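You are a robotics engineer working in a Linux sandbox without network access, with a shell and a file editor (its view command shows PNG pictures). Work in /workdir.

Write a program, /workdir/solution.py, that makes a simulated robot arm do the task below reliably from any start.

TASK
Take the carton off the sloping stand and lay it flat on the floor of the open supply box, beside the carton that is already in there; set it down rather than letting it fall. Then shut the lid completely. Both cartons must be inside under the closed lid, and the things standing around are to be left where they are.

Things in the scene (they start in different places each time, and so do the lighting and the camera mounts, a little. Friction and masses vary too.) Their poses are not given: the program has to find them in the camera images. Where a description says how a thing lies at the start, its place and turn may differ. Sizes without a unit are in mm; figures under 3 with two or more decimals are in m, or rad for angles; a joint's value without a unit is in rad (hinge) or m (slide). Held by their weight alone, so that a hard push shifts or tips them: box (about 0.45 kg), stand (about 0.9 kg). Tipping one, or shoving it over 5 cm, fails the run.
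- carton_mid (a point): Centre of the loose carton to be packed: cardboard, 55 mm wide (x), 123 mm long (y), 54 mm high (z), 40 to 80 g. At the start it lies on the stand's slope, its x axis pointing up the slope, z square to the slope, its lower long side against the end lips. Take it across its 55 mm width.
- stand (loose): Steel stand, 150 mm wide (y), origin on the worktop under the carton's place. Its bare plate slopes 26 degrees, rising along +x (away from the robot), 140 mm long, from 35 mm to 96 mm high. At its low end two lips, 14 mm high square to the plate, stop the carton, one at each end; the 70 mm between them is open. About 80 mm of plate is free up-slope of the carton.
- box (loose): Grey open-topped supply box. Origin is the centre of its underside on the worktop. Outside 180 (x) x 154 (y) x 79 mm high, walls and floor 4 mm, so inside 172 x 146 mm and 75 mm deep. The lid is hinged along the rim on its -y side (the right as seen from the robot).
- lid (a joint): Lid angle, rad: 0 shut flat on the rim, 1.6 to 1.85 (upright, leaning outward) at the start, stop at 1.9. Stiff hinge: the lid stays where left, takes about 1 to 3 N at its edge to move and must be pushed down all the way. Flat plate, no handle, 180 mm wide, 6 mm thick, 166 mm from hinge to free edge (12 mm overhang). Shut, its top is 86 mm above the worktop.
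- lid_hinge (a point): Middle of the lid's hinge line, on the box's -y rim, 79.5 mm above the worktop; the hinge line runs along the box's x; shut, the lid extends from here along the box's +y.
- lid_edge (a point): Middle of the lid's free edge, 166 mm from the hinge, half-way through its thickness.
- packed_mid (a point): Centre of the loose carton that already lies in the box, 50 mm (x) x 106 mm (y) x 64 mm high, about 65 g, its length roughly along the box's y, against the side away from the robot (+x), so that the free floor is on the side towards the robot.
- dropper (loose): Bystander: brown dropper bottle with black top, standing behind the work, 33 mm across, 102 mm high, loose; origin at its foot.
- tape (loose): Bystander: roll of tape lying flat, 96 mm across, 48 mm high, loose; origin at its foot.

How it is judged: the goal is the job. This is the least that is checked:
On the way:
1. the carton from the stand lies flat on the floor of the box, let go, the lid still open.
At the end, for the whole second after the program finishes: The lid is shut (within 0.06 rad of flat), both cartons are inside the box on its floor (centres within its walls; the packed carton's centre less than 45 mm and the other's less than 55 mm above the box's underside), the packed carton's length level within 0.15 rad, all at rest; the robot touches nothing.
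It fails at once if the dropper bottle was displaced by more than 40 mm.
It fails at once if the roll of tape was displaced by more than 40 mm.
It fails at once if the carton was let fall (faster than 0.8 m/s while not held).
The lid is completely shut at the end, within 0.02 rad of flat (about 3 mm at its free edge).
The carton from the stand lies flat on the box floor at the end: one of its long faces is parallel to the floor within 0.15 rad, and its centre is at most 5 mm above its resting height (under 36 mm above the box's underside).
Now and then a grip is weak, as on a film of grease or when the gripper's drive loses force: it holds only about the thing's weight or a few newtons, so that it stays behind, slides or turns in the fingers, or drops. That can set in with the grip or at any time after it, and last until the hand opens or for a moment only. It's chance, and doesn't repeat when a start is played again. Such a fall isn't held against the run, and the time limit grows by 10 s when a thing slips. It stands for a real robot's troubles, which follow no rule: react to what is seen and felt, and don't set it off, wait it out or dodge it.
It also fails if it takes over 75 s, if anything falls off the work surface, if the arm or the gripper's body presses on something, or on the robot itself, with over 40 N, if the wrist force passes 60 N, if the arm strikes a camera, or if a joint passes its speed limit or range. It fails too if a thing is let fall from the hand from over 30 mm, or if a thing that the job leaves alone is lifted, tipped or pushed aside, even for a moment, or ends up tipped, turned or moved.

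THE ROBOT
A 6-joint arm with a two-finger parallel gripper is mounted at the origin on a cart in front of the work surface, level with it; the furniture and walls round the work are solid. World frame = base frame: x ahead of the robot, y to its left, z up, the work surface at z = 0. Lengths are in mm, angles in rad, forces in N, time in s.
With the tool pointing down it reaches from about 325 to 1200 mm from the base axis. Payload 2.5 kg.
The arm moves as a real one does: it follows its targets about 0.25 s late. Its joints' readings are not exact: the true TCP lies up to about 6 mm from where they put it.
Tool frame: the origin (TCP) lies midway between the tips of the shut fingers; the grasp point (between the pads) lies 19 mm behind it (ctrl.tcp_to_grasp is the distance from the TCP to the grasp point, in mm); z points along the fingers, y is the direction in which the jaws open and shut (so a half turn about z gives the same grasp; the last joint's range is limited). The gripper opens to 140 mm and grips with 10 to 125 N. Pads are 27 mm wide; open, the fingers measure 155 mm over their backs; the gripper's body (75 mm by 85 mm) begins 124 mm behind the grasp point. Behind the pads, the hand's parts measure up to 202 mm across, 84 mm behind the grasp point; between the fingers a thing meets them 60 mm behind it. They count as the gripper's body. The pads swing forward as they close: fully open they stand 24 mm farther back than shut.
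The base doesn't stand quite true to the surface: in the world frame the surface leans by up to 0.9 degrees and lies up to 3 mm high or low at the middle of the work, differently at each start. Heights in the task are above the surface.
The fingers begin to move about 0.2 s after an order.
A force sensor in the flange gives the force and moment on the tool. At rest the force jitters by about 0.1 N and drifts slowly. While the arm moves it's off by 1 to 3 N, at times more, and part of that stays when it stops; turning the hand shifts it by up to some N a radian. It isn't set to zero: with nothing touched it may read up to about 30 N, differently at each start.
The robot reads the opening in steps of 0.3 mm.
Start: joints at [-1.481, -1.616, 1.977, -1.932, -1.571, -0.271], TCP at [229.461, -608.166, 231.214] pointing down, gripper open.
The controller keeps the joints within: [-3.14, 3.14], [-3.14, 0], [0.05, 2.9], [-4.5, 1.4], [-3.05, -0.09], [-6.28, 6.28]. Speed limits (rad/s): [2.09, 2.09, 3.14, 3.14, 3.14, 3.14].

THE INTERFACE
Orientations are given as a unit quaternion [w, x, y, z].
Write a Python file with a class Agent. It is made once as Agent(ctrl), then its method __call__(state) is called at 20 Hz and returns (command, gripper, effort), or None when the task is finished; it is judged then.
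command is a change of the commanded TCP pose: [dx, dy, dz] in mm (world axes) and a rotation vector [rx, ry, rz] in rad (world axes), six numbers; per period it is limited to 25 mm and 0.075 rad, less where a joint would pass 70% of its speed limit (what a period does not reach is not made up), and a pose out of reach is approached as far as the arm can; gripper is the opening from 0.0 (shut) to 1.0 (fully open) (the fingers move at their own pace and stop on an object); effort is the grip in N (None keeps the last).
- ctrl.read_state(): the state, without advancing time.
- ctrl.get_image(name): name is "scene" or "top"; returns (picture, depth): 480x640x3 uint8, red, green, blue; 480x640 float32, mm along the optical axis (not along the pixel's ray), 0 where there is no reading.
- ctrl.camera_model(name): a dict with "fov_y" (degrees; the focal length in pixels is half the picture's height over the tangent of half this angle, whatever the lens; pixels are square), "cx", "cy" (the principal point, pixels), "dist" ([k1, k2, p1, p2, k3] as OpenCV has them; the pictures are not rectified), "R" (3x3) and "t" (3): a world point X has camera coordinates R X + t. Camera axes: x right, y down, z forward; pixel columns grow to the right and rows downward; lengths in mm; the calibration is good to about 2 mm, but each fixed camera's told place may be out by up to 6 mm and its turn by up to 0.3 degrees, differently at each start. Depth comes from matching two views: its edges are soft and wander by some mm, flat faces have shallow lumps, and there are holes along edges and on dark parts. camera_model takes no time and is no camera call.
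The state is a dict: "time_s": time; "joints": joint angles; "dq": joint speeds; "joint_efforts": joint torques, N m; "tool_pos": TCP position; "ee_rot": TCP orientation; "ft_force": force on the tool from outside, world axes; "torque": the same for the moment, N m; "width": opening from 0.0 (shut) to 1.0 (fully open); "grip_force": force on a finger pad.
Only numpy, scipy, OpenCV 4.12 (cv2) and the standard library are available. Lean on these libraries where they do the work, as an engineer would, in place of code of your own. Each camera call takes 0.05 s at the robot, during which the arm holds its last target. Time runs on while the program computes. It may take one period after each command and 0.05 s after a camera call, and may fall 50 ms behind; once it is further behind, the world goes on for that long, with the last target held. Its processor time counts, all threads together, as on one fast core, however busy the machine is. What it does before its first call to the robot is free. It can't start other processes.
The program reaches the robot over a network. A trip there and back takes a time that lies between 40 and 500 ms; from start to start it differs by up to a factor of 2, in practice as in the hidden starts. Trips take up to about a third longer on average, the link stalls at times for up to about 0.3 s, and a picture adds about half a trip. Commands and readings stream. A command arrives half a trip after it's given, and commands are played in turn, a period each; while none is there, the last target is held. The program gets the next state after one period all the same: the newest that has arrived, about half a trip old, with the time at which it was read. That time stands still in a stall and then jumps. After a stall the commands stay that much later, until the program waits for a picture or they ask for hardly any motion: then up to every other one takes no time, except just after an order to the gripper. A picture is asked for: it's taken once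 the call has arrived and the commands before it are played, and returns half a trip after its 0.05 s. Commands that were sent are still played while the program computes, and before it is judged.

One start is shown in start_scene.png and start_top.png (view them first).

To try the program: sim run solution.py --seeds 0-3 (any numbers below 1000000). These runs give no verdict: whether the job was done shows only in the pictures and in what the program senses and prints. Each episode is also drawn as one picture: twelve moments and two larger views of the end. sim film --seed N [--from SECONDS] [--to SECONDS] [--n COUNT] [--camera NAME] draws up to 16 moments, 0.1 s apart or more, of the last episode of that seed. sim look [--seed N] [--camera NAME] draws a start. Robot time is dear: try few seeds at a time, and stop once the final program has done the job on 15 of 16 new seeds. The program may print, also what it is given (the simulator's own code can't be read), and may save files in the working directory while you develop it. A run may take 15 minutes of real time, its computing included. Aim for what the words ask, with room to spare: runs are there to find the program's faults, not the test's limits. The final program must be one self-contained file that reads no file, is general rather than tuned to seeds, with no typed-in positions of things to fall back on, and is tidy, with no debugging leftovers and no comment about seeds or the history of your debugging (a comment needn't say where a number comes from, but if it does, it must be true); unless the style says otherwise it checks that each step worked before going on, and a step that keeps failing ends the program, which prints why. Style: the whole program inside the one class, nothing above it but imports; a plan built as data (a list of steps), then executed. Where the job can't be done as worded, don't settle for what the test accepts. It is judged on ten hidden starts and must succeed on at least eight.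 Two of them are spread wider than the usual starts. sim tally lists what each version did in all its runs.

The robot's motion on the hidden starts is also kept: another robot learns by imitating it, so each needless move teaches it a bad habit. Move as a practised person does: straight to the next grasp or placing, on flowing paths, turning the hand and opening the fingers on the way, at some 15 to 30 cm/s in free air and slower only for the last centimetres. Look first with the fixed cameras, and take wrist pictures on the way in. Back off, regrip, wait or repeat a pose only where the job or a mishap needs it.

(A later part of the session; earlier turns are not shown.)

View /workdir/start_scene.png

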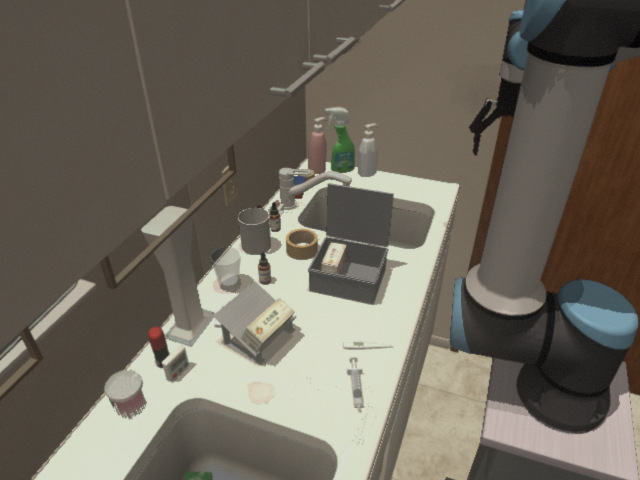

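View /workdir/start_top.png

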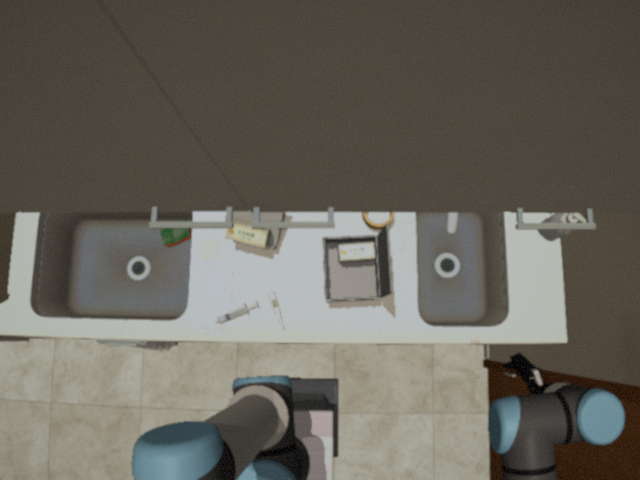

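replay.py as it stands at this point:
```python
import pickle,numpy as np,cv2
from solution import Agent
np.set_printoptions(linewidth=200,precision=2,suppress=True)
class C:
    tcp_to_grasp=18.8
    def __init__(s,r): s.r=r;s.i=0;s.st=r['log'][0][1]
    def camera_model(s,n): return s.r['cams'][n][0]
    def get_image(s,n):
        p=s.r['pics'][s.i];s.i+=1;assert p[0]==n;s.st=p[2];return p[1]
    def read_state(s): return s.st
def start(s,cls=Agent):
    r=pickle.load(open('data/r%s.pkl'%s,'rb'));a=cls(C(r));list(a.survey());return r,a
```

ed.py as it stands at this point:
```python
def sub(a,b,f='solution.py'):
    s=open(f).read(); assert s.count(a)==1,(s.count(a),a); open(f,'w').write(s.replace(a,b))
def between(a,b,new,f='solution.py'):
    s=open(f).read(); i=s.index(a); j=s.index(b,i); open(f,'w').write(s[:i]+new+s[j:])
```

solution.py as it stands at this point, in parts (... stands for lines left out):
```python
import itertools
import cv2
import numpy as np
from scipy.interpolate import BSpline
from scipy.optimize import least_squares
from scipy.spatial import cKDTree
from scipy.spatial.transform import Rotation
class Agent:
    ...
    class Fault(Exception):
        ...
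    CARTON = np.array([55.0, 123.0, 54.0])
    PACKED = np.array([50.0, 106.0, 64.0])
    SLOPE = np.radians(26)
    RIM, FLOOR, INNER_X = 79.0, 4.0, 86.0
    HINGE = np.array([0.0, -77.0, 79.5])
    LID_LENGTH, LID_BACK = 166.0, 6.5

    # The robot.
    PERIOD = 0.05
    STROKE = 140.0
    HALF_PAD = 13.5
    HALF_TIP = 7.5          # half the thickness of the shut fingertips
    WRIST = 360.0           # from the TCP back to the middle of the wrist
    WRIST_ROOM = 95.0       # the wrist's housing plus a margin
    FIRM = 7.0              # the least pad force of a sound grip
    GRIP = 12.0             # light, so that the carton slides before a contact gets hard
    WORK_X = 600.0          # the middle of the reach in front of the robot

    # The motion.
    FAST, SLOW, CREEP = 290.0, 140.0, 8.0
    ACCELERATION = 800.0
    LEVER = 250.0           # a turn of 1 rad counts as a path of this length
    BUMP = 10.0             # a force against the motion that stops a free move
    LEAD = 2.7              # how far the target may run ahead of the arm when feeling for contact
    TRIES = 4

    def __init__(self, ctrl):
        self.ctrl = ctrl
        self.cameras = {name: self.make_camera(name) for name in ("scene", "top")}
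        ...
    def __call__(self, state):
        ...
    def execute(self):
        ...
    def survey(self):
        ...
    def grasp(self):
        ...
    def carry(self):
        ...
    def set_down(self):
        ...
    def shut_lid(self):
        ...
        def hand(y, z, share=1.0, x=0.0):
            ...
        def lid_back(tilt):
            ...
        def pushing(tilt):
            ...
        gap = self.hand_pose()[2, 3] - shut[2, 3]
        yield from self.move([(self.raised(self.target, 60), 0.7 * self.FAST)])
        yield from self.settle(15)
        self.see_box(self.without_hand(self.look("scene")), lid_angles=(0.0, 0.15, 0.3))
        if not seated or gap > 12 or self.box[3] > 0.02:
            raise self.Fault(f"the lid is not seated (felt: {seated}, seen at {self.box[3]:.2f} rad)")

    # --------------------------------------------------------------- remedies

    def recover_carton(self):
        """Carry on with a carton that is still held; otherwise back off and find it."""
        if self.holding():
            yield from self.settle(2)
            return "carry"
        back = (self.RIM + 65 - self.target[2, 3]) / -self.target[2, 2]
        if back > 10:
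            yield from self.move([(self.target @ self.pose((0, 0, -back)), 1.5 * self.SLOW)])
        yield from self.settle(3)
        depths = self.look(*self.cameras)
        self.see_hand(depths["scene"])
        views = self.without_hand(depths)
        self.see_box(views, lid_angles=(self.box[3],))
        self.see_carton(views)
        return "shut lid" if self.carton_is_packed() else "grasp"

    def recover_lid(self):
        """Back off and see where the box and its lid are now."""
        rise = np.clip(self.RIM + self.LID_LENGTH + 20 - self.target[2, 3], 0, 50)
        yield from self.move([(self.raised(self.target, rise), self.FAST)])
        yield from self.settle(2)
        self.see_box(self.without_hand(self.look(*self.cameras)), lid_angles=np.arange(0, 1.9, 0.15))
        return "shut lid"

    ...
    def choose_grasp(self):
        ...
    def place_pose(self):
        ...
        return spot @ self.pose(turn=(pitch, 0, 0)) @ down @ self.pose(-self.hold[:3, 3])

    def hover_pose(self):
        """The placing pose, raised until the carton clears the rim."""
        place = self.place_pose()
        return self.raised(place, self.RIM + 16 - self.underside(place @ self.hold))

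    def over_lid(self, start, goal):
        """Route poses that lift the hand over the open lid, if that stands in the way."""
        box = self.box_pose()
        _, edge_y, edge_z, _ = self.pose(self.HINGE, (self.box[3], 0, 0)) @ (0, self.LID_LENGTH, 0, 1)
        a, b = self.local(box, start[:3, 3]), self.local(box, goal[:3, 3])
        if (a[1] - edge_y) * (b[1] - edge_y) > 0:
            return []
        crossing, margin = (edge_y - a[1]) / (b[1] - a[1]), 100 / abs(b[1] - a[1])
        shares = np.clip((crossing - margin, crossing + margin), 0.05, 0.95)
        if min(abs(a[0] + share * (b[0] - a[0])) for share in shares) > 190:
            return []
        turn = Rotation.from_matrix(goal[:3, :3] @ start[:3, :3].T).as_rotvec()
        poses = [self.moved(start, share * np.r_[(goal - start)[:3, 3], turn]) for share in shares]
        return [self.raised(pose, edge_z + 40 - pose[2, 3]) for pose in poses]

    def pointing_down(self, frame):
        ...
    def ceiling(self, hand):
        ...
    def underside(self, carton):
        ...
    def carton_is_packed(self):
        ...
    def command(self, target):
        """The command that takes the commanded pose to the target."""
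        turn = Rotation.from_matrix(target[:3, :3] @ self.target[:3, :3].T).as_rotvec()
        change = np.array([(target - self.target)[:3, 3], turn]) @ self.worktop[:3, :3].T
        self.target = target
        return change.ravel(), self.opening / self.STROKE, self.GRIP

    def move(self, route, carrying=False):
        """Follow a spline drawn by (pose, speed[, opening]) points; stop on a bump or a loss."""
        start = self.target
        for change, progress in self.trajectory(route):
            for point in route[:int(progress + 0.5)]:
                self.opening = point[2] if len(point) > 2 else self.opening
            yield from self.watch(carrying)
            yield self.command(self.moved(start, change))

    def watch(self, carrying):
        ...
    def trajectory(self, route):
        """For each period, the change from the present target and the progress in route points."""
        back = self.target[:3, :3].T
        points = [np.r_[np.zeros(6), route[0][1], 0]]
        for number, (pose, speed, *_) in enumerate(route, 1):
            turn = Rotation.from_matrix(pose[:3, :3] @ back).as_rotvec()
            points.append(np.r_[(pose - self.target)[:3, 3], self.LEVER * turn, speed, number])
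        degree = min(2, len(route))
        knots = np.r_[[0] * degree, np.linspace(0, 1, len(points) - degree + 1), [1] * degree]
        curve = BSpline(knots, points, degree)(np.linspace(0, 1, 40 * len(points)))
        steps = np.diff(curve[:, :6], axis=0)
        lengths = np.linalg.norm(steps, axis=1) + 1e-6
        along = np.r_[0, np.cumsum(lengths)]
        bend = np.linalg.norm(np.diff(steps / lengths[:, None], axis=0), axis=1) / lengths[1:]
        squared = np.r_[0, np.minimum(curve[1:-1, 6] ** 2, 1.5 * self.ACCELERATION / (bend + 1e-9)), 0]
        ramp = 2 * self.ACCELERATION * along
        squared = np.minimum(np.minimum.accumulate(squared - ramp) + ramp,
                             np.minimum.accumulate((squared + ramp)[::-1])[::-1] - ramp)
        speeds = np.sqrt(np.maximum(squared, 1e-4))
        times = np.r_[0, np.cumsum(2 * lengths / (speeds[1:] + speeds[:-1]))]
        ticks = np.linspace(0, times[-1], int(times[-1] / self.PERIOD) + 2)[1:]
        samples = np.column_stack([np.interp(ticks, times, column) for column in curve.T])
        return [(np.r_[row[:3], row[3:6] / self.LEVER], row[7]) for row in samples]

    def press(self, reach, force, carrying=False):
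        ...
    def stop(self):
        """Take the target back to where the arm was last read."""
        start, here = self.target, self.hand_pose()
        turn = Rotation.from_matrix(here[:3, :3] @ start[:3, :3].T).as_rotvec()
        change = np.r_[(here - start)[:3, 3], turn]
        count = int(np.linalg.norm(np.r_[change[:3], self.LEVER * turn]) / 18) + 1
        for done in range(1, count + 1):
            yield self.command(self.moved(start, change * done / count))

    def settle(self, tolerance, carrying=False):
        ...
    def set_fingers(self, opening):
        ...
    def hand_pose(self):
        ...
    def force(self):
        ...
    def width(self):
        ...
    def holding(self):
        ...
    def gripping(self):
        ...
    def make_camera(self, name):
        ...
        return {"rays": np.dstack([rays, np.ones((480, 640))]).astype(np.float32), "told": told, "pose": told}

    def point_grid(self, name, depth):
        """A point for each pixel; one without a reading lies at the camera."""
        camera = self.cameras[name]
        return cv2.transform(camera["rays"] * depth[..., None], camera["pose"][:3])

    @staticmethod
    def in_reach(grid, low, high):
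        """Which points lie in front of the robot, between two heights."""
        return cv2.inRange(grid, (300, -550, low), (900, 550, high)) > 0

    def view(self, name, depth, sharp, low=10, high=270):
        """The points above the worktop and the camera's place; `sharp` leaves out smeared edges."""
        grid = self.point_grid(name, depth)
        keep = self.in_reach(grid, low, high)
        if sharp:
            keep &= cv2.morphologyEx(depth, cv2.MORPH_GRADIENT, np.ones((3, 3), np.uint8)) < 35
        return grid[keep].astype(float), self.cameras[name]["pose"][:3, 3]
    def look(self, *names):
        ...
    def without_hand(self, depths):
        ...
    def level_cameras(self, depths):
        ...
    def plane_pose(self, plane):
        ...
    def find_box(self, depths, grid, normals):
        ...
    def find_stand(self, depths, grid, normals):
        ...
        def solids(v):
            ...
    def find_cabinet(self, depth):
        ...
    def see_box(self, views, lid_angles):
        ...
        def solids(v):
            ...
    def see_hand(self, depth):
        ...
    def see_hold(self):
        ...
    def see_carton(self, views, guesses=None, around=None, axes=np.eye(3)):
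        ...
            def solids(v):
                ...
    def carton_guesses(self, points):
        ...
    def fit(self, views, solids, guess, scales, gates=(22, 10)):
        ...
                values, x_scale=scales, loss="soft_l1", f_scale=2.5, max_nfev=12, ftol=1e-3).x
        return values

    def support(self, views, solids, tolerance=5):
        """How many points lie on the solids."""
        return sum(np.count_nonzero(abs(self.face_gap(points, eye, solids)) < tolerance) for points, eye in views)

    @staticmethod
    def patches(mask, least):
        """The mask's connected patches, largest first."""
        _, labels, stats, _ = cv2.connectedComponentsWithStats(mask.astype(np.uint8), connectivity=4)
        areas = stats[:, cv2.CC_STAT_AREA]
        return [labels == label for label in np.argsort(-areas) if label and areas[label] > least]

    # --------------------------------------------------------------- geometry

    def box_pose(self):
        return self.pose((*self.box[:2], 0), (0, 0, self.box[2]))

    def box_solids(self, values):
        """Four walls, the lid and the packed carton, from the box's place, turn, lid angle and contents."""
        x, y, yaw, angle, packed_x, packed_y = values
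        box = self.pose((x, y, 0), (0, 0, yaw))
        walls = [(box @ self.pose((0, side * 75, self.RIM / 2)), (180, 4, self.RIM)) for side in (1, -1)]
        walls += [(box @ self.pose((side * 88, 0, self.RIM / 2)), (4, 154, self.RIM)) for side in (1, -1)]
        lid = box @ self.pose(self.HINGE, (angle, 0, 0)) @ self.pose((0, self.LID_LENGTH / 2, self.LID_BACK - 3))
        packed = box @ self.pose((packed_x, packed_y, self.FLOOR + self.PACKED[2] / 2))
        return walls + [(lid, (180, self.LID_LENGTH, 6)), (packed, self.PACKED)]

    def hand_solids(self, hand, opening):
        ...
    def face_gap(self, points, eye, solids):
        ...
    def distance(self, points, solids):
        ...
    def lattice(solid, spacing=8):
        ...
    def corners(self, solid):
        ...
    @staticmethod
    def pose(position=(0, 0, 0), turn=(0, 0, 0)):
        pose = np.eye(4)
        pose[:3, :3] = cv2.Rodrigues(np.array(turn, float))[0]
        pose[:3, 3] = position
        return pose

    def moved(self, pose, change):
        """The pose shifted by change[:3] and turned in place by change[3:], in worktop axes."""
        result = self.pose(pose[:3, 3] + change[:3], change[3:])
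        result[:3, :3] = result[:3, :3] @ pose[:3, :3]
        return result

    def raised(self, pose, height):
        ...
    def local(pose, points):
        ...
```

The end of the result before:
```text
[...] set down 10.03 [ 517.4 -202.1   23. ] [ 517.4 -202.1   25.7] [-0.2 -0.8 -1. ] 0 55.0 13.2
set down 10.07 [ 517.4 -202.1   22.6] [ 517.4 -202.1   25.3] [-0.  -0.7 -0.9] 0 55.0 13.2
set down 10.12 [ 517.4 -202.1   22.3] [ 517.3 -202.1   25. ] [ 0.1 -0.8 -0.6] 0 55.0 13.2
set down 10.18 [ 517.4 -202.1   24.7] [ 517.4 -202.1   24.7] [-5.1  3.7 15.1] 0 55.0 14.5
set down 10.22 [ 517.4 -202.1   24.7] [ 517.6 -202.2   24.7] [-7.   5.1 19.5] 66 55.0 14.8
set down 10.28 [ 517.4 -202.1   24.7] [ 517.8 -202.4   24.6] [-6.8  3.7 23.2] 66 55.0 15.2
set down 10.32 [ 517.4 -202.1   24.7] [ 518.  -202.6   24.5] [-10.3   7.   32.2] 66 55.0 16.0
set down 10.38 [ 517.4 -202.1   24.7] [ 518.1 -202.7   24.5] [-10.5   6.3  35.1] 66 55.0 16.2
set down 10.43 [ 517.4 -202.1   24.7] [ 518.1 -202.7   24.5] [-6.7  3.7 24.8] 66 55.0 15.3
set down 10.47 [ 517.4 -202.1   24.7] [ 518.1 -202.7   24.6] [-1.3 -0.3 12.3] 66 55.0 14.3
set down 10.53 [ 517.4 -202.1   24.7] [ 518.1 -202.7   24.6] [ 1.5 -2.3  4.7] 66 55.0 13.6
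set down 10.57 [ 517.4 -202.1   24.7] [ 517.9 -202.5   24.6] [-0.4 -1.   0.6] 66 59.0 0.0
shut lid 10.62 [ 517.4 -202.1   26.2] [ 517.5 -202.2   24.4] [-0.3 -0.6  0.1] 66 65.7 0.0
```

```bash
cd /workdir; cat > ident.py <<'E'
from replay import *
for s in (1,2,3,4,5,6,7,8,9,17,19,20,21,22,23,27,28,1008):
    r=pickle.load(open('data/r%s.pkl'%s,'rb'));A=Agent.__new__(Agent);b=r['marks'][0][2]['box'];B=A.pose((*b[:2],0),(0,0,b[2]));Wi=np.linalg.inv(r['worktop'])
    L=[x[1] for x in r['log'] if x[0]=='shut lid'];t=np.array([x['time_s'] for x in L]);k=np.r_[True,np.diff(t)>.01];L=[x for x,y in zip(L,k) if y];t=t[k]
    q=np.array([A.local(B,(Wi@np.r_[x['tool_pos'],1])[:3]) for x in L]);g=np.array([x['grip_force'] for x in L])
    y=q[:,1]+13.5+77;z=q[:,2]-79.5+3;R=np.hypot(y,z);th=np.arctan2(z,y)-6.5/R;w=-np.gradient(th,t)
    i=q[:,1].argmin();k=(np.arange(len(t))>i)&(g>.2)&(g<1.6)
    print(s,'%.2f'%b[3],' '.join('%.2f/%.1f/%.2f'%(th[j],w[j],g[j]) for j in np.flatnonzero(k)[1:36:3]))
E
python3 ident.py
```

```text
1 1.72 1.69/0.8/0.89 1.55/1.0/0.87 1.38/1.2/0.84 1.18/1.4/0.76 0.97/1.5/0.71 0.74/1.5/0.64 0.52/1.4/0.58 0.33/1.2/0.52 0.18/0.7/0.41 0.12/0.3/0.36 0.09/0.1/0.35 0.09/0.0/0.34
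2 1.76 1.75/0.7/0.99 1.63/1.0/0.80 1.47/1.2/0.87 1.28/1.4/0.82 1.06/1.5/0.75 0.84/1.5/0.68 0.62/1.5/0.61 0.40/1.3/0.54 0.23/0.9/0.46 0.13/0.4/0.38 0.09/0.1/0.35 0.08/0.0/0.34
3 1.84 1.83/0.7/1.21 1.71/0.9/0.97 1.57/1.0/0.82 1.41/1.2/0.83 1.21/1.4/0.78 0.99/1.5/0.72 0.76/1.5/0.66 0.55/1.4/0.60 0.34/1.2/0.54 0.19/0.8/0.46 0.12/0.3/0.39 0.09/0.1/0.36
4 1.70 1.65/0.8/0.88 1.51/1.1/0.88 1.34/1.3/0.84 1.13/1.4/0.79 0.92/1.5/0.72 0.69/1.5/0.65 0.48/1.4/0.59 0.29/1.1/0.52 0.17/0.6/0.41 0.12/0.2/0.37 0.10/0.1/0.36 0.09/0.0/0.35
5 1.81 1.80/0.7/1.09 1.67/0.9/0.90 1.53/1.1/0.86 1.35/1.3/0.83 1.14/1.4/0.77 0.92/1.5/0.71 0.70/1.5/0.64 0.48/1.4/0.58 0.29/1.1/0.52 0.16/0.6/0.42 0.10/0.2/0.37 0.08/0.1/0.36
6 1.79 1.78/0.7/1.04 1.66/0.9/0.90 1.50/1.1/0.88 1.31/1.3/0.85 1.10/1.5/0.79 0.88/1.5/0.72 0.65/1.5/0.66 0.44/1.3/0.59 0.25/1.0/0.52 0.14/0.5/0.42 0.09/0.2/0.38 0.07/0.1/0.36
7 1.73 1.71/0.8/0.97 1.57/1.0/0.82 1.41/1.2/0.87 1.20/1.4/0.81 1.00/1.5/0.75 0.77/1.5/0.68 0.55/1.4/0.62 0.35/1.2/0.55 0.19/0.8/0.45 0.12/0.3/0.38 0.09/0.1/0.36 0.08/0.0/0.35
8 1.71 1.66/0.8/0.92 1.52/1.1/0.86 1.34/1.3/0.84 1.14/1.4/0.79 0.92/1.5/0.72 0.70/1.5/0.67 0.47/1.4/0.60 0.28/1.1/0.54 0.15/0.6/0.44 0.08/0.2/0.37 0.07/0.1/0.36 0.07/0.0/0.36
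9 1.79 1.78/0.7/1.05 1.65/0.9/0.86 1.50/1.1/0.87 1.31/1.3/0.82 1.10/1.5/0.76 0.88/1.5/0.69 0.65/1.5/0.62 0.42/1.3/0.55 0.25/1.0/0.48 0.13/0.5/0.38 0.08/0.2/0.35 0.07/0.1/0.35
17 1.61 1.54/1.0/0.87 1.38/1.2/0.85 1.17/1.4/0.80 0.95/1.5/0.73 0.72/1.5/0.67 0.50/1.4/0.60 0.30/1.2/0.53 0.16/0.7/0.42 0.10/0.3/0.37 0.07/0.1/0.36 0.06/0.0/0.35 0.06/0.0/0.36
19 1.75 1.74/0.7/0.96 1.61/1.0/0.82 1.45/1.2/0.85 1.26/1.4/0.80 1.04/1.5/0.73 0.82/1.5/0.67 0.59/1.5/0.60 0.38/1.3/0.54 0.22/0.9/0.46 0.12/0.4/0.37 0.09/0.1/0.35 0.08/0.0/0.35
20 1.80 1.75/0.8/1.10 1.62/1.0/0.89 1.46/1.2/0.86 1.26/1.4/0.82 1.05/1.5/0.77 0.83/1.5/0.71 0.60/1.5/0.65 0.39/1.3/0.59 0.22/0.9/0.51 0.12/0.4/0.42 0.09/0.1/0.38 0.07/0.0/0.37
21 1.78 1.77/0.7/1.03 1.65/0.9/0.85 1.50/1.1/0.86 1.32/1.3/0.81 1.12/1.4/0.75 0.90/1.5/0.68 0.67/1.5/0.62 0.46/1.3/0.56 0.28/1.1/0.49 0.15/0.6/0.40 0.10/0.2/0.36 0.08/0.1/0.34
22 1.80 1.78/0.7/1.12 1.66/0.9/0.90 1.51/1.1/0.86 1.33/1.3/0.82 1.12/1.4/0.76 0.90/1.5/0.70 0.68/1.5/0.64 0.46/1.3/0.58 0.28/1.1/0.52 0.16/0.5/0.43 0.10/0.2/0.37 0.09/0.1/0.36
23 1.70 1.61/0.9/0.86 1.46/1.2/0.88 1.28/1.3/0.84 1.05/1.5/0.78 0.84/1.5/0.71 0.61/1.5/0.64 0.40/1.3/0.58 0.23/0.9/0.49 0.13/0.4/0.40 0.09/0.1/0.37 0.08/0.0/0.36 0.07/0.0/0.36
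27 1.70 1.66/0.8/0.86 1.52/1.1/0.87 1.34/1.3/0.83 1.13/1.4/0.77 0.91/1.5/0.70 0.68/1.5/0.63 0.46/1.4/0.57 0.28/1.1/0.50 0.15/0.6/0.40 0.10/0.2/0.36 0.08/0.1/0.35 0.07/0.0/0.35
28 1.68 1.69/0.7/0.88 1.56/1.0/0.88 1.39/1.2/0.85 1.20/1.4/0.79 0.99/1.5/0.72 0.76/1.5/0.65 0.54/1.4/0.59 0.33/1.2/0.52 0.19/0.8/0.42 0.11/0.3/0.36 0.09/0.1/0.35 0.08/0.0/0.34
1008 1.82 1.77/0.8/1.06 1.64/1.0/0.96 1.48/1.2/0.91 1.29/1.4/0.84 1.08/1.5/1.02 0.85/1.5/1.12 0.62/1.5/1.35 0.41/1.3/1.30 0.23/1.0/1.36 0.12/0.5/1.40 0.08/0.2/1.49 0.07/0.1/1.52
```

```bash
cd /workdir; cat > lid2d.py <<'E'
import numpy as np, importlib
from scipy.spatial.transform import Rotation as Rot
np.set_printoptions(linewidth=220,precision=0,suppress=True)
def path(cls,angle):
    a=cls.__new__(cls);a.box=np.array([0,0,0,angle,52,0.]);a.cabinet_front=1e4;a.target=np.array([[0,-1,0,-30],[-1,0,0,0],[0,0,-1,21],[0,0,0,1.]])
    class Done(Exception): pass
    def move(route,**k): a.route=route; raise Done
    a.move=move
    try: next(a.shut_lid())
    except Done: pass
    P=[]
    for ch,pr in a.trajectory(a.route):
        T=a.moved(a.target,ch);P.append((T[1,3],T[2,3],np.arctan2(-T[1,2],-T[2,2])))
    P=np.array([(0,21,0)]+P+[P[-1]]*12);t=np.arange(len(P))*.05;tt=np.arange(0,t[-1],DT);X=np.c_[[np.interp(tt,t,P[:,i]) for i in range(3)]].T
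    from scipy.signal import lfilter
    k=DT/.14;X=lfilter([k],[1,k-1],X-X[0],axis=0)+X[0]
    return X[max(0,X[:,0].argmin()-int(.1/DT)):]
DT=2e-4
def sim(paths,mu,muf=1.1,W=5.6,dz=3,dy=0):
    """paths: list of (angle,X); returns slide[path,mu], final angle, peak force"""
    n=max(len(X) for _,X in paths);X=np.stack([np.r_[X,np.tile(X[-1],(n-len(X),1))] for _,X in paths],1)[...,None]
    sh=(len(paths),len(mu));th=np.array([a for a,_ in paths])[:,None]+np.zeros(sh);w=np.zeros(sh);x=np.zeros(sh);v=np.zeros(sh);M=W/9810;m=.14e-3;I=m*166**2/3;peak=np.zeros(sh);ft=np.zeros(sh)
    for i in range(n-1):
        ph=X[i,:,2];ay,az=np.sin(ph),np.cos(ph);cy=X[i,:,0]+13.5*az+dy;cz=X[i,:,1]-13.5*ay+dz;vy,vz,vp=((X[i+1,:,j]-X[i,:,j])/DT for j in range(3))
        c,s=np.cos(th),np.sin(th);hy=-77+x;ey=hy+166*c-6.5*s;ez=79.5+166*s+6.5*c
        p1=-((ey-cy)*az-(ez-cz)*ay);d1=(ey-cy)*ay+(ez-cz)*az;p1=np.where((d1>0)&(p1<8),p1,-1)
        r=(cy-hy)*c+(cz-79.5)*s;p2=6.5-(-(cy-hy)*s+(cz-79.5)*c);p2=np.where((r<166)&(p2<8),p2,-1)
        e=p1>p2;p=np.maximum(np.maximum(p1,p2),0);ny=np.where(e,az,s);nz=np.where(e,-ay,-c);py=np.where(e,ey,cy);pz=np.where(e,ez,cz)
        fy_=vy+vp*(pz-X[i,:,1]-dz);fz_=vz-vp*(py-X[i,:,0]);ly=v-w*(pz-79.5);lz=w*(py-hy);ry,rz=fy_-ly,fz_-lz
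        N=np.where(p>0,np.maximum(20*p+.03*(ry*ny+rz*nz),0),0);vt=-ry*nz+rz*ny;ft=np.clip(ft+20*vt*DT,-muf*N,muf*N);T=np.clip(ft+.02*vt,-muf*N,muf*N)
        Fy=N*ny-T*nz;Fz=N*nz+T*ny;peak=np.maximum(peak*.0+peak,np.where(p>0,20*p,0))
        tq=(py-hy)*Fz-(pz-79.5)*Fy-114*c-38*w;k=-m*83*s
        a0=np.zeros(sh);al=np.zeros(sh)
        for _ in range(3):
            q=tq-k*a0;fr=np.clip(-(w*I/DT+q),-203,203);al=(q+fr)/I
            f=Fy-k*al+m*83*c*w*w;cap=mu*np.maximum(W-Fz,0);a0=(f+np.clip(-(v*M/DT+f),-cap,cap))/M
        w+=al*DT;v+=a0*DT;th=np.clip(th+w*DT,0,1.9);x+=v*DT
    return x,th,peak
if __name__=='__main__':
    import v1,solution
    mu=np.array([.16,.18,.2,.21,.22,.23,.24,.25,.26,.28,.3,.35]);print(mu*100)
    P=[(a,path(c.Agent,a)) for c in(v1,solution) for a in(1.72,1.82,1.85)]
    for f in(1.1,1.4): print(sim(P,mu,f)[0])
E
time python3 lid2d.py
```

```text
[16. 18. 20. 21. 22. 23. 24. 25. 26. 28. 30. 35.]
[[158. 152.  39.  14.   4.   1.   0.   0.   0.   0.   0.   0.]
 [178. 177. 176. 174. 172.  77.  22.   9.   3.   0.   0.   0.]
 [183. 183. 182. 181. 180. 179. 174.  32.  12.   2.   0.   0.]
 [230.  87.   8.   3.   1.   0.   0.   0.   0.   0.   0.   0.]
 [247. 246. 246. 245. 245. 244. 242.  12.   3.   0.   0.   0.]
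 [251. 251. 250. 250. 250. 249. 248. 247.  36.   2.   0.   0.]]
[[158. 147.  18.   6.   2.   0.   0.   0.   0.   0.   0.   0.]
 [178. 178. 176. 175. 174.  79.  21.   8.   3.   0.   0.   0.]
 [184. 183. 183. 182. 181. 180. 178.  45.  15.   2.   0.   0.]
 [228.  34.   3.   1.   0.   0.   0.   0.   0.   0.   0.   0.]
 [258. 258. 258. 258. 258. 258. 258.  15.   4.   0.   0.   0.]
 [258. 258. 258. 258. 258. 258. 258. 258. 258.   3.   0.   0.]]

real	0m4.852s
user	0m5.335s
sys	0m0.072s
```

```bash
cd /workdir; cat > search.py <<'E'
from lid2d import *
import solution,itertools
def make(v0,roll,ov,run):
    class A(solution.Agent):
        def shut_lid(self):
            box,angle=self.box_pose(),self.box[3];up=self.pointing_down(box)
            hand=lambda y,z,x=0:self.pose((x,y,z))@up
            back=lambda t:(self.pose(self.HINGE,(t,0,0))@(0,166,6.5,1))[:3]
            def pushing(t):
                r=np.interp(t,*roll);o=np.interp(t,*ov);sl=min(t,np.pi/2-r)
                return self.pose(back(t)-o*np.array([0,np.cos(sl),np.sin(sl)]),(-r,0,0))@self.pose((0,-13.5,0))@up
            _,ey,ez=back(angle);b=self.moved(pushing(angle),np.array([0,-run,0,0,0,0.]))
            route=[(self.raised(self.target,48),180),(self.raised(self.target,83),290),(hand(-10,179),290),(hand(ey+50,ez+40),290),(self.raised(b,ez+40-b[2,3]),290),(b,v0)]
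            route+=[(pushing(t),np.interp(t,(.1,.5,1.2),(130,220,max(v0,220))) if t<1.4 or v0>=220 else np.interp(t,(1.4,1.8),(220,v0))) for t in np.linspace(angle,.1,14)]
            yield from self.move(route+[(self.raised(pushing(0),4.5),100)])
    return A
mu=np.array([.14,.16,.18,.19,.2,.21,.22,.23,.25,.28,.35,.8]);print(mu*100)
R={'none':((0,2),(0,0)),'c.15':((0,2),(.15,.15)),'c.25':((0,2),(.25,.25)),'late':((1.0,1.5),(.35,0)),'c.1+':((1.0,1.5),(.4,.1))}
O={'spiral':((0,1.1,1.85),(35,30,19)),'high':((0,.6,1.2,1.85),(34,26,18,20)),'vhigh':((0,.5,1.0,1.5,1.85),(34,22,12,14,20))}
C=list(itertools.product((290,),R,O,(24,45)))
P=[(1.85,path(make(v,R[r],O[o],run),1.85)) for v,r,o,run in C]
x,th,pk=sim(P,mu);x2,th2,pk2=sim(P,mu,1.5)
for c,a,b,p,t in zip(C,x,x2,pk2,th): print('%-28s'%str(c),a,b[[4,6,8]],p[-1].round())
E
time python3 search.py
```

```text
[14. 16. 18. 19. 20. 21. 22. 23. 25. 28. 35. 80.]
(290, 'none', 'spiral', 24)  [177. 175. 173. 171. 167. 160. 137.  63.  17.   2.   0.   0.] [173. 152.  16.] 4.0
(290, 'none', 'spiral', 45)  [171. 169. 165. 161. 155. 137. 135.  45.  15.   2.   0.   0.] [162.  64.  12.] 5.0
(290, 'none', 'high', 24)    [177. 176. 173. 171. 168. 161. 138.  57.  17.   2.   0.   0.] [172. 152.  16.] 4.0
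(290, 'none', 'high', 45)    [173. 171. 167. 164. 157. 138.  85.  42.  15.   2.   0.   0.] [164.  63.  13.] 5.0
(290, 'none', 'vhigh', 24)   [176. 174. 170. 167. 163. 156. 138.  65.  17.   2.   0.   0.] [167. 138.  16.] 4.0
(290, 'none', 'vhigh', 45)   [172. 169. 165. 163. 158. 145.  84.  42.  15.   2.   0.   0.] [163.  75.  13.] 4.0
(290, 'c.15', 'spiral', 24)  [200. 199. 197. 196. 193. 188. 120.  47.  15.   2.   0.   0.] [199. 197.  21.] 8.0
(290, 'c.15', 'spiral', 45)  [195. 194. 190. 187. 182. 134.  54.  32.  12.   2.   0.   0.] [194.  86.  13.] 8.0
(290, 'c.15', 'high', 24)    [201. 200. 197. 196. 194. 191. 135.  49.  15.   2.   0.   0.] [200. 196.  20.] 8.0
(290, 'c.15', 'high', 45)    [197. 195. 193. 190. 186. 136.  58.  34.  12.   2.   0.   0.] [196. 136.  14.] 8.0
(290, 'c.15', 'vhigh', 24)   [200. 198. 195. 192. 189. 182.  92.  56.  15.   2.   0.   0.] [196. 187.  19.] 7.0
(290, 'c.15', 'vhigh', 45)   [197. 195. 191. 189. 185. 158.  67.  36.  13.   2.   0.   0.] [193.  93.  13.] 7.0
(290, 'c.25', 'spiral', 24)  [216. 215. 214. 213. 212. 209. 200.  55.  16.   2.   0.   0.] [216. 215. 212.] 20.0
(290, 'c.25', 'spiral', 45)  [213. 211. 209. 207. 204. 142.  57.  32.  12.   2.   0.   0.] [214. 213.  23.] 21.0
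(290, 'c.25', 'high', 24)    [217. 216. 215. 214. 212. 210. 205.  59.  16.   2.   0.   0.] [216. 215.  49.] 18.0
(290, 'c.25', 'high', 45)    [214. 213. 211. 210. 207. 200.  66.  35.  12.   2.   0.   0.] [214. 213.  18.] 17.0
(290, 'c.25', 'vhigh', 24)   [216. 215. 213. 212. 209. 205. 107.  60.  16.   2.   0.   0.] [214. 209.  23.] 15.0
(290, 'c.25', 'vhigh', 45)   [214. 213. 210. 208. 205. 198.  78.  38.  13.   2.   0.   0.] [212. 208.  14.] 15.0
(290, 'late', 'spiral', 24)  [230. 229. 227. 226. 225. 222. 185.  54.  16.   2.   0.   0.] [227. 222.  17.] 4.0
(290, 'late', 'spiral', 45)  [227. 225. 223. 221. 219. 214.  67.  38.  14.   2.   0.   0.] [222.  67.  13.] 5.0
(290, 'late', 'high', 24)    [231. 230. 228. 227. 225. 223. 175.  54.  16.   2.   0.   0.] [227. 222.  17.] 4.0
(290, 'late', 'high', 45)    [228. 226. 224. 223. 221. 217.  71.  39.  14.   2.   0.   0.] [223.  71.  13.] 5.0
(290, 'late', 'vhigh', 24)   [230. 229. 227. 225. 223. 221. 166.  71.  18.   3.   3.   0.] [225. 151.  20.] 4.0
(290, 'late', 'vhigh', 45)   [228. 226. 224. 222. 220. 217. 104.  59.  14.   3.   3.   0.] [222. 104.  13.] 4.0
(290, 'c.1+', 'spiral', 24)  [239. 238. 236. 235. 233. 231. 112.  47.  15.   2.   0.   0.] [302. 368.  18.] 6.0
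(290, 'c.1+', 'spiral', 45)  [235. 234. 232. 230. 228. 152.  57.  33.  12.   2.   0.   0.] [418.  74.  12.] 6.0
(290, 'c.1+', 'high', 24)    [240. 239. 237. 236. 234. 232. 122.  48.  15.   2.   0.   0.] [313. 397.  18.] 6.0
(290, 'c.1+', 'high', 45)    [237. 235. 233. 232. 229. 189.  61.  35.  13.   2.   0.   0.] [408.  95.  13.] 6.0
(290, 'c.1+', 'vhigh', 24)   [239. 238. 236. 234. 232. 229. 118.  63.  15.   3.   1.   0.] [357. 144.  19.] 6.0
(290, 'c.1+', 'vhigh', 45)   [236. 235. 232. 231. 229. 224.  80.  43.  13.   2.   1.   0.] [462. 103.  13.] 6.0

real	0m4.841s
user	0m5.339s
sys	0m0.096s
```

```bash
cd /workdir; cp solution.py v2.py; python3 - <<'E'
from ed import *
between("    def shut_lid(self):","    # --------------------------------------------------------------- remedies",'''    def shut_lid(self):
        """Straddle the lid's edge, swing it past upright, push it down and press it home."""
        angle = self.box[3]
        if angle > self.LID_FREE:
            turning = np.linspace(angle - 0.1, self.LID_FREE, 5)
            route = self.route_to_lid()
            route += [(self.lid_hand(tilt, self.FORK), 0.8 * self.FAST, self.FORK) for tilt in turning]
            angle = self.LID_FREE - 0.2
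        else:
            route = [(self.lid_hand(angle, self.WIDE) @ self.pose((0, 0, -55)), self.SLOW, self.WIDE)]
        route += [(self.lid_hand(tilt, self.WIDE), np.interp(tilt, (0.1, 0.5), (140, 240)), self.WIDE)
                  for tilt in np.linspace(max(angle, 0.1), 0.1, 8)]
        shut = self.lid_hand(0.0, self.WIDE)
        yield from self.move(route + [(self.raised(shut, 4.5), 0.7 * self.SLOW)])
        seated = yield from self.press(20, 6.0)
        gap = self.hand_pose()[2, 3] - shut[2, 3]
        yield from self.move([(self.raised(self.target, 60), 0.7 * self.FAST)])
        yield from self.settle(15)
        self.see_box(self.without_hand(self.look("scene")), lid_angles=(0.0, 0.15, 0.3))
        if not seated or gap > 12 or self.box[3] > 0.02:
            raise self.Fault(f"the lid is not seated (felt: {seated}, seen at {self.box[3]:.2f} rad)")

''')
between("        rise = np.clip(self.RIM + self.LID_LENGTH","        yield from self.settle(2)\n        self.see_box",'''        yield from self.set_fingers(self.WIDE)
        back = np.clip(self.RIM + self.LID_LENGTH + 30 - self.target[2, 3], 0, 60)
        yield from self.move([(self.target @ self.pose((0, 0, -back)), self.FAST)])
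''')
sub("    def over_lid(",'''    def lid_hand(self, angle, opening):
        """The hand pose that holds the lid at an angle, with one finger behind it and one before it.

        A plain push on the outward-leaning lid can slide the box instead. Narrowly forked
        fingers that roll with the lid turn it regardless. Once it leans inwards, a push
        presses the box down: the fingers part and roll back, and the rear one goes on alone.
        """
        box = self.box_pose()
        # At the lid's height the wrist would meet the cabinet, so the hand leans back as far as needed.
        farthest = max((box @ (0, y, 0, 1))[0] for y in (-140, 0))
        lean = np.arcsin(np.clip((farthest + self.WRIST_ROOM - self.cabinet_front) / self.WRIST, 0, 0.7))
        aligned = np.pi / 2 + 0.08 - angle
        roll = min(aligned, np.interp(angle, (0, self.LID_FREE), (-0.2, 0.4)))
        overlap = np.interp(angle, (0, 1.85), (39, 33))
        slant = min(angle, np.pi / 2 - roll)
        fingertip = self.lid_edge(angle) - overlap * np.array([0, np.cos(slant), np.sin(slant)])
        swing = self.SWING * (opening / self.STROKE) ** 2
        to_tcp = self.pose((0, opening / 2, self.HALF_PAD * np.sin(lean)), (0, -lean, 0)) @ self.pose((0, 0, -swing))
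        # Judging the side from short of a quarter turn makes the hand always turn the same way.
        across = self.pose(turn=(0, 0, np.pi / 2)) @ self.pointing_down(box @ self.pose(turn=(0, 0, 1.2)))
        return box @ self.pose(fingertip, (-roll, 0, 0)) @ to_tcp @ across

    def route_to_lid(self):
        """Out of the box, turning the hand on the way up, and down astride the lid's edge."""
        box, start = self.box_pose(), self.target
        astride = self.lid_hand(self.box[3], self.FORK)
        rolled = np.pi / 2 + 0.08 - self.box[3]
        outward = box[:3, :3] @ (0, np.sin(rolled), np.cos(rolled))
        near, above = (self.pose(height * outward) @ astride for height in (48, 74))
        route = []
        if start[2, 3] < self.RIM:
            route += [(self.raised(start, self.RIM - 10 - start[2, 3]), 1.3 * self.SLOW),
                      (self.raised(start, self.RIM + 25 - start[2, 3]), self.FAST)]
        if start[2, 3] < near[2, 3] - 15:
            change = self.change(start, above)
            route += [(self.moved(start, change * (0.15, 0.15, 0.65, 0.45, 0.45, 0.45)), self.FAST, self.WIDE),
                      (self.moved(start, change * (0.5, 0.4, 1.0, 0.85, 0.85, 0.85)), self.FAST)]
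        return route + [(above, self.FAST, self.WIDE), (near, self.SLOW), (astride, self.SLOW)]

    def over_lid(''')
sub("_, edge_y, edge_z, _ = self.pose(self.HINGE, (self.box[3], 0, 0)) @ (0, self.LID_LENGTH, 0, 1)","_, edge_y, edge_z = self.lid_edge(self.box[3])")
sub("""        turn = Rotation.from_matrix(goal[:3, :3] @ start[:3, :3].T).as_rotvec()
        poses = [self.moved(start, share * np.r_[(goal - start)[:3, 3], turn]) for share in shares]""","""        poses = [self.moved(start, share * self.change(start, goal)) for share in shares]""")
sub("""        turn = Rotation.from_matrix(target[:3, :3] @ self.target[:3, :3].T).as_rotvec()
        change = np.array([(target - self.target)[:3, 3], turn]) @ self.worktop[:3, :3].T""","""        change = self.change(self.target, target).reshape(2, 3) @ self.worktop[:3, :3].T""")
sub("""        back = self.target[:3, :3].T
        points = [np.r_[np.zeros(6), route[0][1], 0]]
        for number, (pose, speed, *_) in enumerate(route, 1):
            turn = Rotation.from_matrix(pose[:3, :3] @ back).as_rotvec()
            points.append(np.r_[(pose - self.target)[:3, 3], self.LEVER * turn, speed, number])
""","""        points = [np.r_[np.zeros(6), route[0][1], 0]]
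        for number, (pose, speed, *_) in enumerate(route, 1):
            points.append(np.r_[self.change(self.target, pose) * self.METRIC, speed, number])
""")
sub("np.r_[row[:3], row[3:6] / self.LEVER]","row[:6] / self.METRIC")
sub("""        start, here = self.target, self.hand_pose()
        turn = Rotation.from_matrix(here[:3, :3] @ start[:3, :3].T).as_rotvec()
        change = np.r_[(here - start)[:3, 3], turn]
        count = int(np.linalg.norm(np.r_[change[:3], self.LEVER * turn]) / 18) + 1""","""        start = self.target
        change = self.change(start, self.hand_pose())
        count = int(np.linalg.norm(change * self.METRIC) / 16) + 1""")
sub("    LEVER = 250.0           # a turn of 1 rad counts as a path of this length\n","    METRIC = np.repeat((1.0, 220.0), 3)     # a turn of 1 rad counts as 220 mm of path\n")
sub("    HALF_TIP = 7.5          # half the thickness of the shut fingertips\n","    SWING = 24.0            # how far the fully open pads stand behind the shut ones\n")
sub("    TRIES = 4\n","    FORK, WIDE = 11.0, 64.0     # openings for turning the lid and for pushing it\n    LID_FREE = 1.3          # below this angle a push on the lid does not slide the box\n    TRIES = 4\n")
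sub("    def moved(self, pose, change):",'''    @staticmethod
    def change(start, goal):
        """The shift and the turn, in worktop axes, from one pose to another."""
        return np.r_[(goal - start)[:3, 3], Rotation.from_matrix(goal[:3, :3] @ start[:3, :3].T).as_rotvec()]

    def moved(self, pose, change):''')
sub("    def box_solids(",'''    def lid_edge(self, angle):
        """The middle of the lid's outer free edge, in the box's frame."""
        return (self.pose(self.HINGE, (angle, 0, 0)) @ (0, self.LID_LENGTH, self.LID_BACK, 1))[:3]

    def box_solids(''')
E
cat > fork2d.py <<'E'
import numpy as np,solution
from scipy.signal import lfilter
np.set_printoptions(linewidth=220,precision=0,suppress=True)
DT=1e-4
def path(angle):
    cls=solution.Agent;a=cls.__new__(cls);a.box=np.array([0,0,0,angle,52,0.]);a.cabinet_front=1e4;a.target=np.array([[0,-1,0,-30],[-1,0,0,0],[0,0,-1,21],[0,0,0,1.]])
    class Done(Exception): pass
    def move(route,**k): a.route=route; raise Done
    a.move=move
    try: next(a.shut_lid())
    except Done: pass
    P=[];o=66
    for ch,pr in a.trajectory(a.route):
        for p in a.route[:int(pr+.5)]: o=p[2] if len(p)>2 else o
        T=a.moved(a.target,ch);P.append((T[1,3],T[2,3],np.arctan2(-T[1,2],-T[2,2]),o))
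    P=np.array([(0,21,0,66)]+P+[P[-1]]*12);t=np.arange(len(P))*.05;tt=np.arange(0,t[-1],DT);X=np.c_[[np.interp(tt,t,P[:,i]) for i in range(3)]].T
    k=DT/.14;X=lfilter([k],[1,k-1],X-X[0],axis=0)+X[0];w=66;W=[]
    for x in tt: w+=np.clip(P[max(0,int((x-.07)/.05)),3]-w,-250*DT,250*DT);W.append(w)
    X=np.c_[X,W];print('duration %.2f'%(t[-1]-.6));return X[X[:,1].argmax():]
def sim(X,th0,mu,muf,dy,dz,W=5.6):
    sh=np.broadcast(mu,dy,dz,muf).shape;th=th0+np.zeros(sh);w,x,v,peak,mx=(np.zeros(sh) for _ in range(5));M=W/9810;m=.14e-3;I=m*166**2/3;ft=np.zeros((4,)+sh)
    for i in range(len(X)-1):
        Y,Z,ph,op=X[i];vy,vz,vp,vo=(X[i+1]-X[i])/DT;ay,az=np.sin(ph),np.cos(ph);sw=24*(op/140)**2;c,s=np.cos(th),np.sin(th);hy=-77+x;FY=FZ=TQ=0
        for j,(sg,off) in enumerate(((1,6.5),(-1,.5))):
            cy=Y+dy-sg*op/2*az+sw*ay;cz=Z+dz+sg*op/2*ay+sw*az
            o2=np.where((th+ph<np.pi/2)|(sg>0),6.5,.5);ey=hy+166*c-o2*s;ez=79.5+166*s+o2*c
            p1=-sg*((ey-cy)*az-(ez-cz)*ay);d1=(ey-cy)*ay+(ez-cz)*az;p1=np.where((d1>0)&(p1<5),p1,-1)
            r=(cy-hy)*c+(cz-79.5)*s;p2=sg*(off-(-(cy-hy)*s+(cz-79.5)*c));p2=np.where((r<166)&(p2<5),p2,-1)
            for k,(p,ny,nz,py,pz) in enumerate(((p1,sg*az,-sg*ay,ey,ez),(p2,sg*s,-sg*c,cy,cz))):
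                p=np.maximum(p,0);ry=vy+vp*(pz-Z-dz)-sg*vo/2*az-(v-w*(pz-79.5));rz=vz-vp*(py-Y-dy)+sg*vo/2*ay-w*(py-hy)
                N=np.where(p>0,np.clip(20*p+.03*(ry*ny+rz*nz),0,30),0);vt=-ry*nz+rz*ny;f=ft[2*j+k]=np.clip(ft[2*j+k]+20*vt*DT,-muf*N,muf*N);T=np.clip(f+.02*vt,-muf*N,muf*N)
                Fy=N*ny-T*nz;Fz=N*nz+T*ny;FY=FY+Fy;FZ=FZ+Fz;TQ=TQ+(py-hy)*Fz-(pz-79.5)*Fy
        peak=peak+(np.hypot(FY,FZ)-peak)*DT/.04;mx=np.maximum(mx,peak);tq=TQ-114*c-38*w;k=-m*83*s;a0=0
        for _ in range(3):
            q=tq-k*a0;al=(q+np.clip(-(w*I/DT+q),-203,203))/I;f=FY-k*al+m*83*c*w*w;cap=mu*np.maximum(W-FZ,0);a0=(f+np.clip(-(v*M/DT+f),-cap,cap))/M
        w+=al*DT;v+=a0*DT;th=np.clip(th+w*DT,0,1.9);x+=v*DT
    return x,th,mx
mu=np.array([.12,.15,.18,.2,.22,.25,.3,.6]);E=np.array([(0,3,1.1),(6,7,1.1),(-6,-3,1.1),(6,-3,1.5),(-6,7,1.5),(0,3,.7)])
for a in(1.85,1.62):
    X=path(a);x,th,f=sim(X,a,mu,E[:,2:],E[:,:1],E[:,1:2]);print(np.hstack([x,100*th[:,[0,3,7]],f[:,[0,3,7]]]))
E
python3 fork2d.py
```

```text
duration 4.65
[[143.  24.  21.  19.  18.  13.   0.   0. 163.   7.   6.  53.  43.   3.]
 [144. 148.  32.  28.  26.  13.   0.   0. 181.  11.   9.  50.  42.   3.]
 [ 13.  15.  12.  10.   8.   6.   1.   0.   2.   1.   1.  67.  46.   3.]
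 [148.  27.  26.  22.  19.  12.   1.   0. 162.   1.   1.  70.  57.   4.]
 [164. 137.  20.  19.  18.  11.   0.   0. 189.  11.  10.  52.  76.   4.]
 [130.  23.  20.  18.  18.  14.   1.   0. 134.   7.   6.  47.  26.   2.]]
duration 4.40
[[ 14.  13.   4.   1.   0.   0.   0.   0.   7.   6.   6.  11.   3.   3.]
 [ 22.  23.   4.   1.   0.   0.   0.   0.  10.   9.   9.   7.   3.   3.]
 [  9.   6.   4.   1.   0.   0.   0.   0.   1.   1.   1.  21.   3.   3.]
 [ 17.  12.   4.   3.   2.   2.   1.   0.   1.   1.   1.  10.   3.   3.]
 [  7.   6.   1.   0.   0.   0.   0.   0.  10.  10.  10.  19.   3.   3.]
 [130.  14.  12.   4.   1.   0.   0.   0. 134.   6.   6.  36.   2.   2.]]
```

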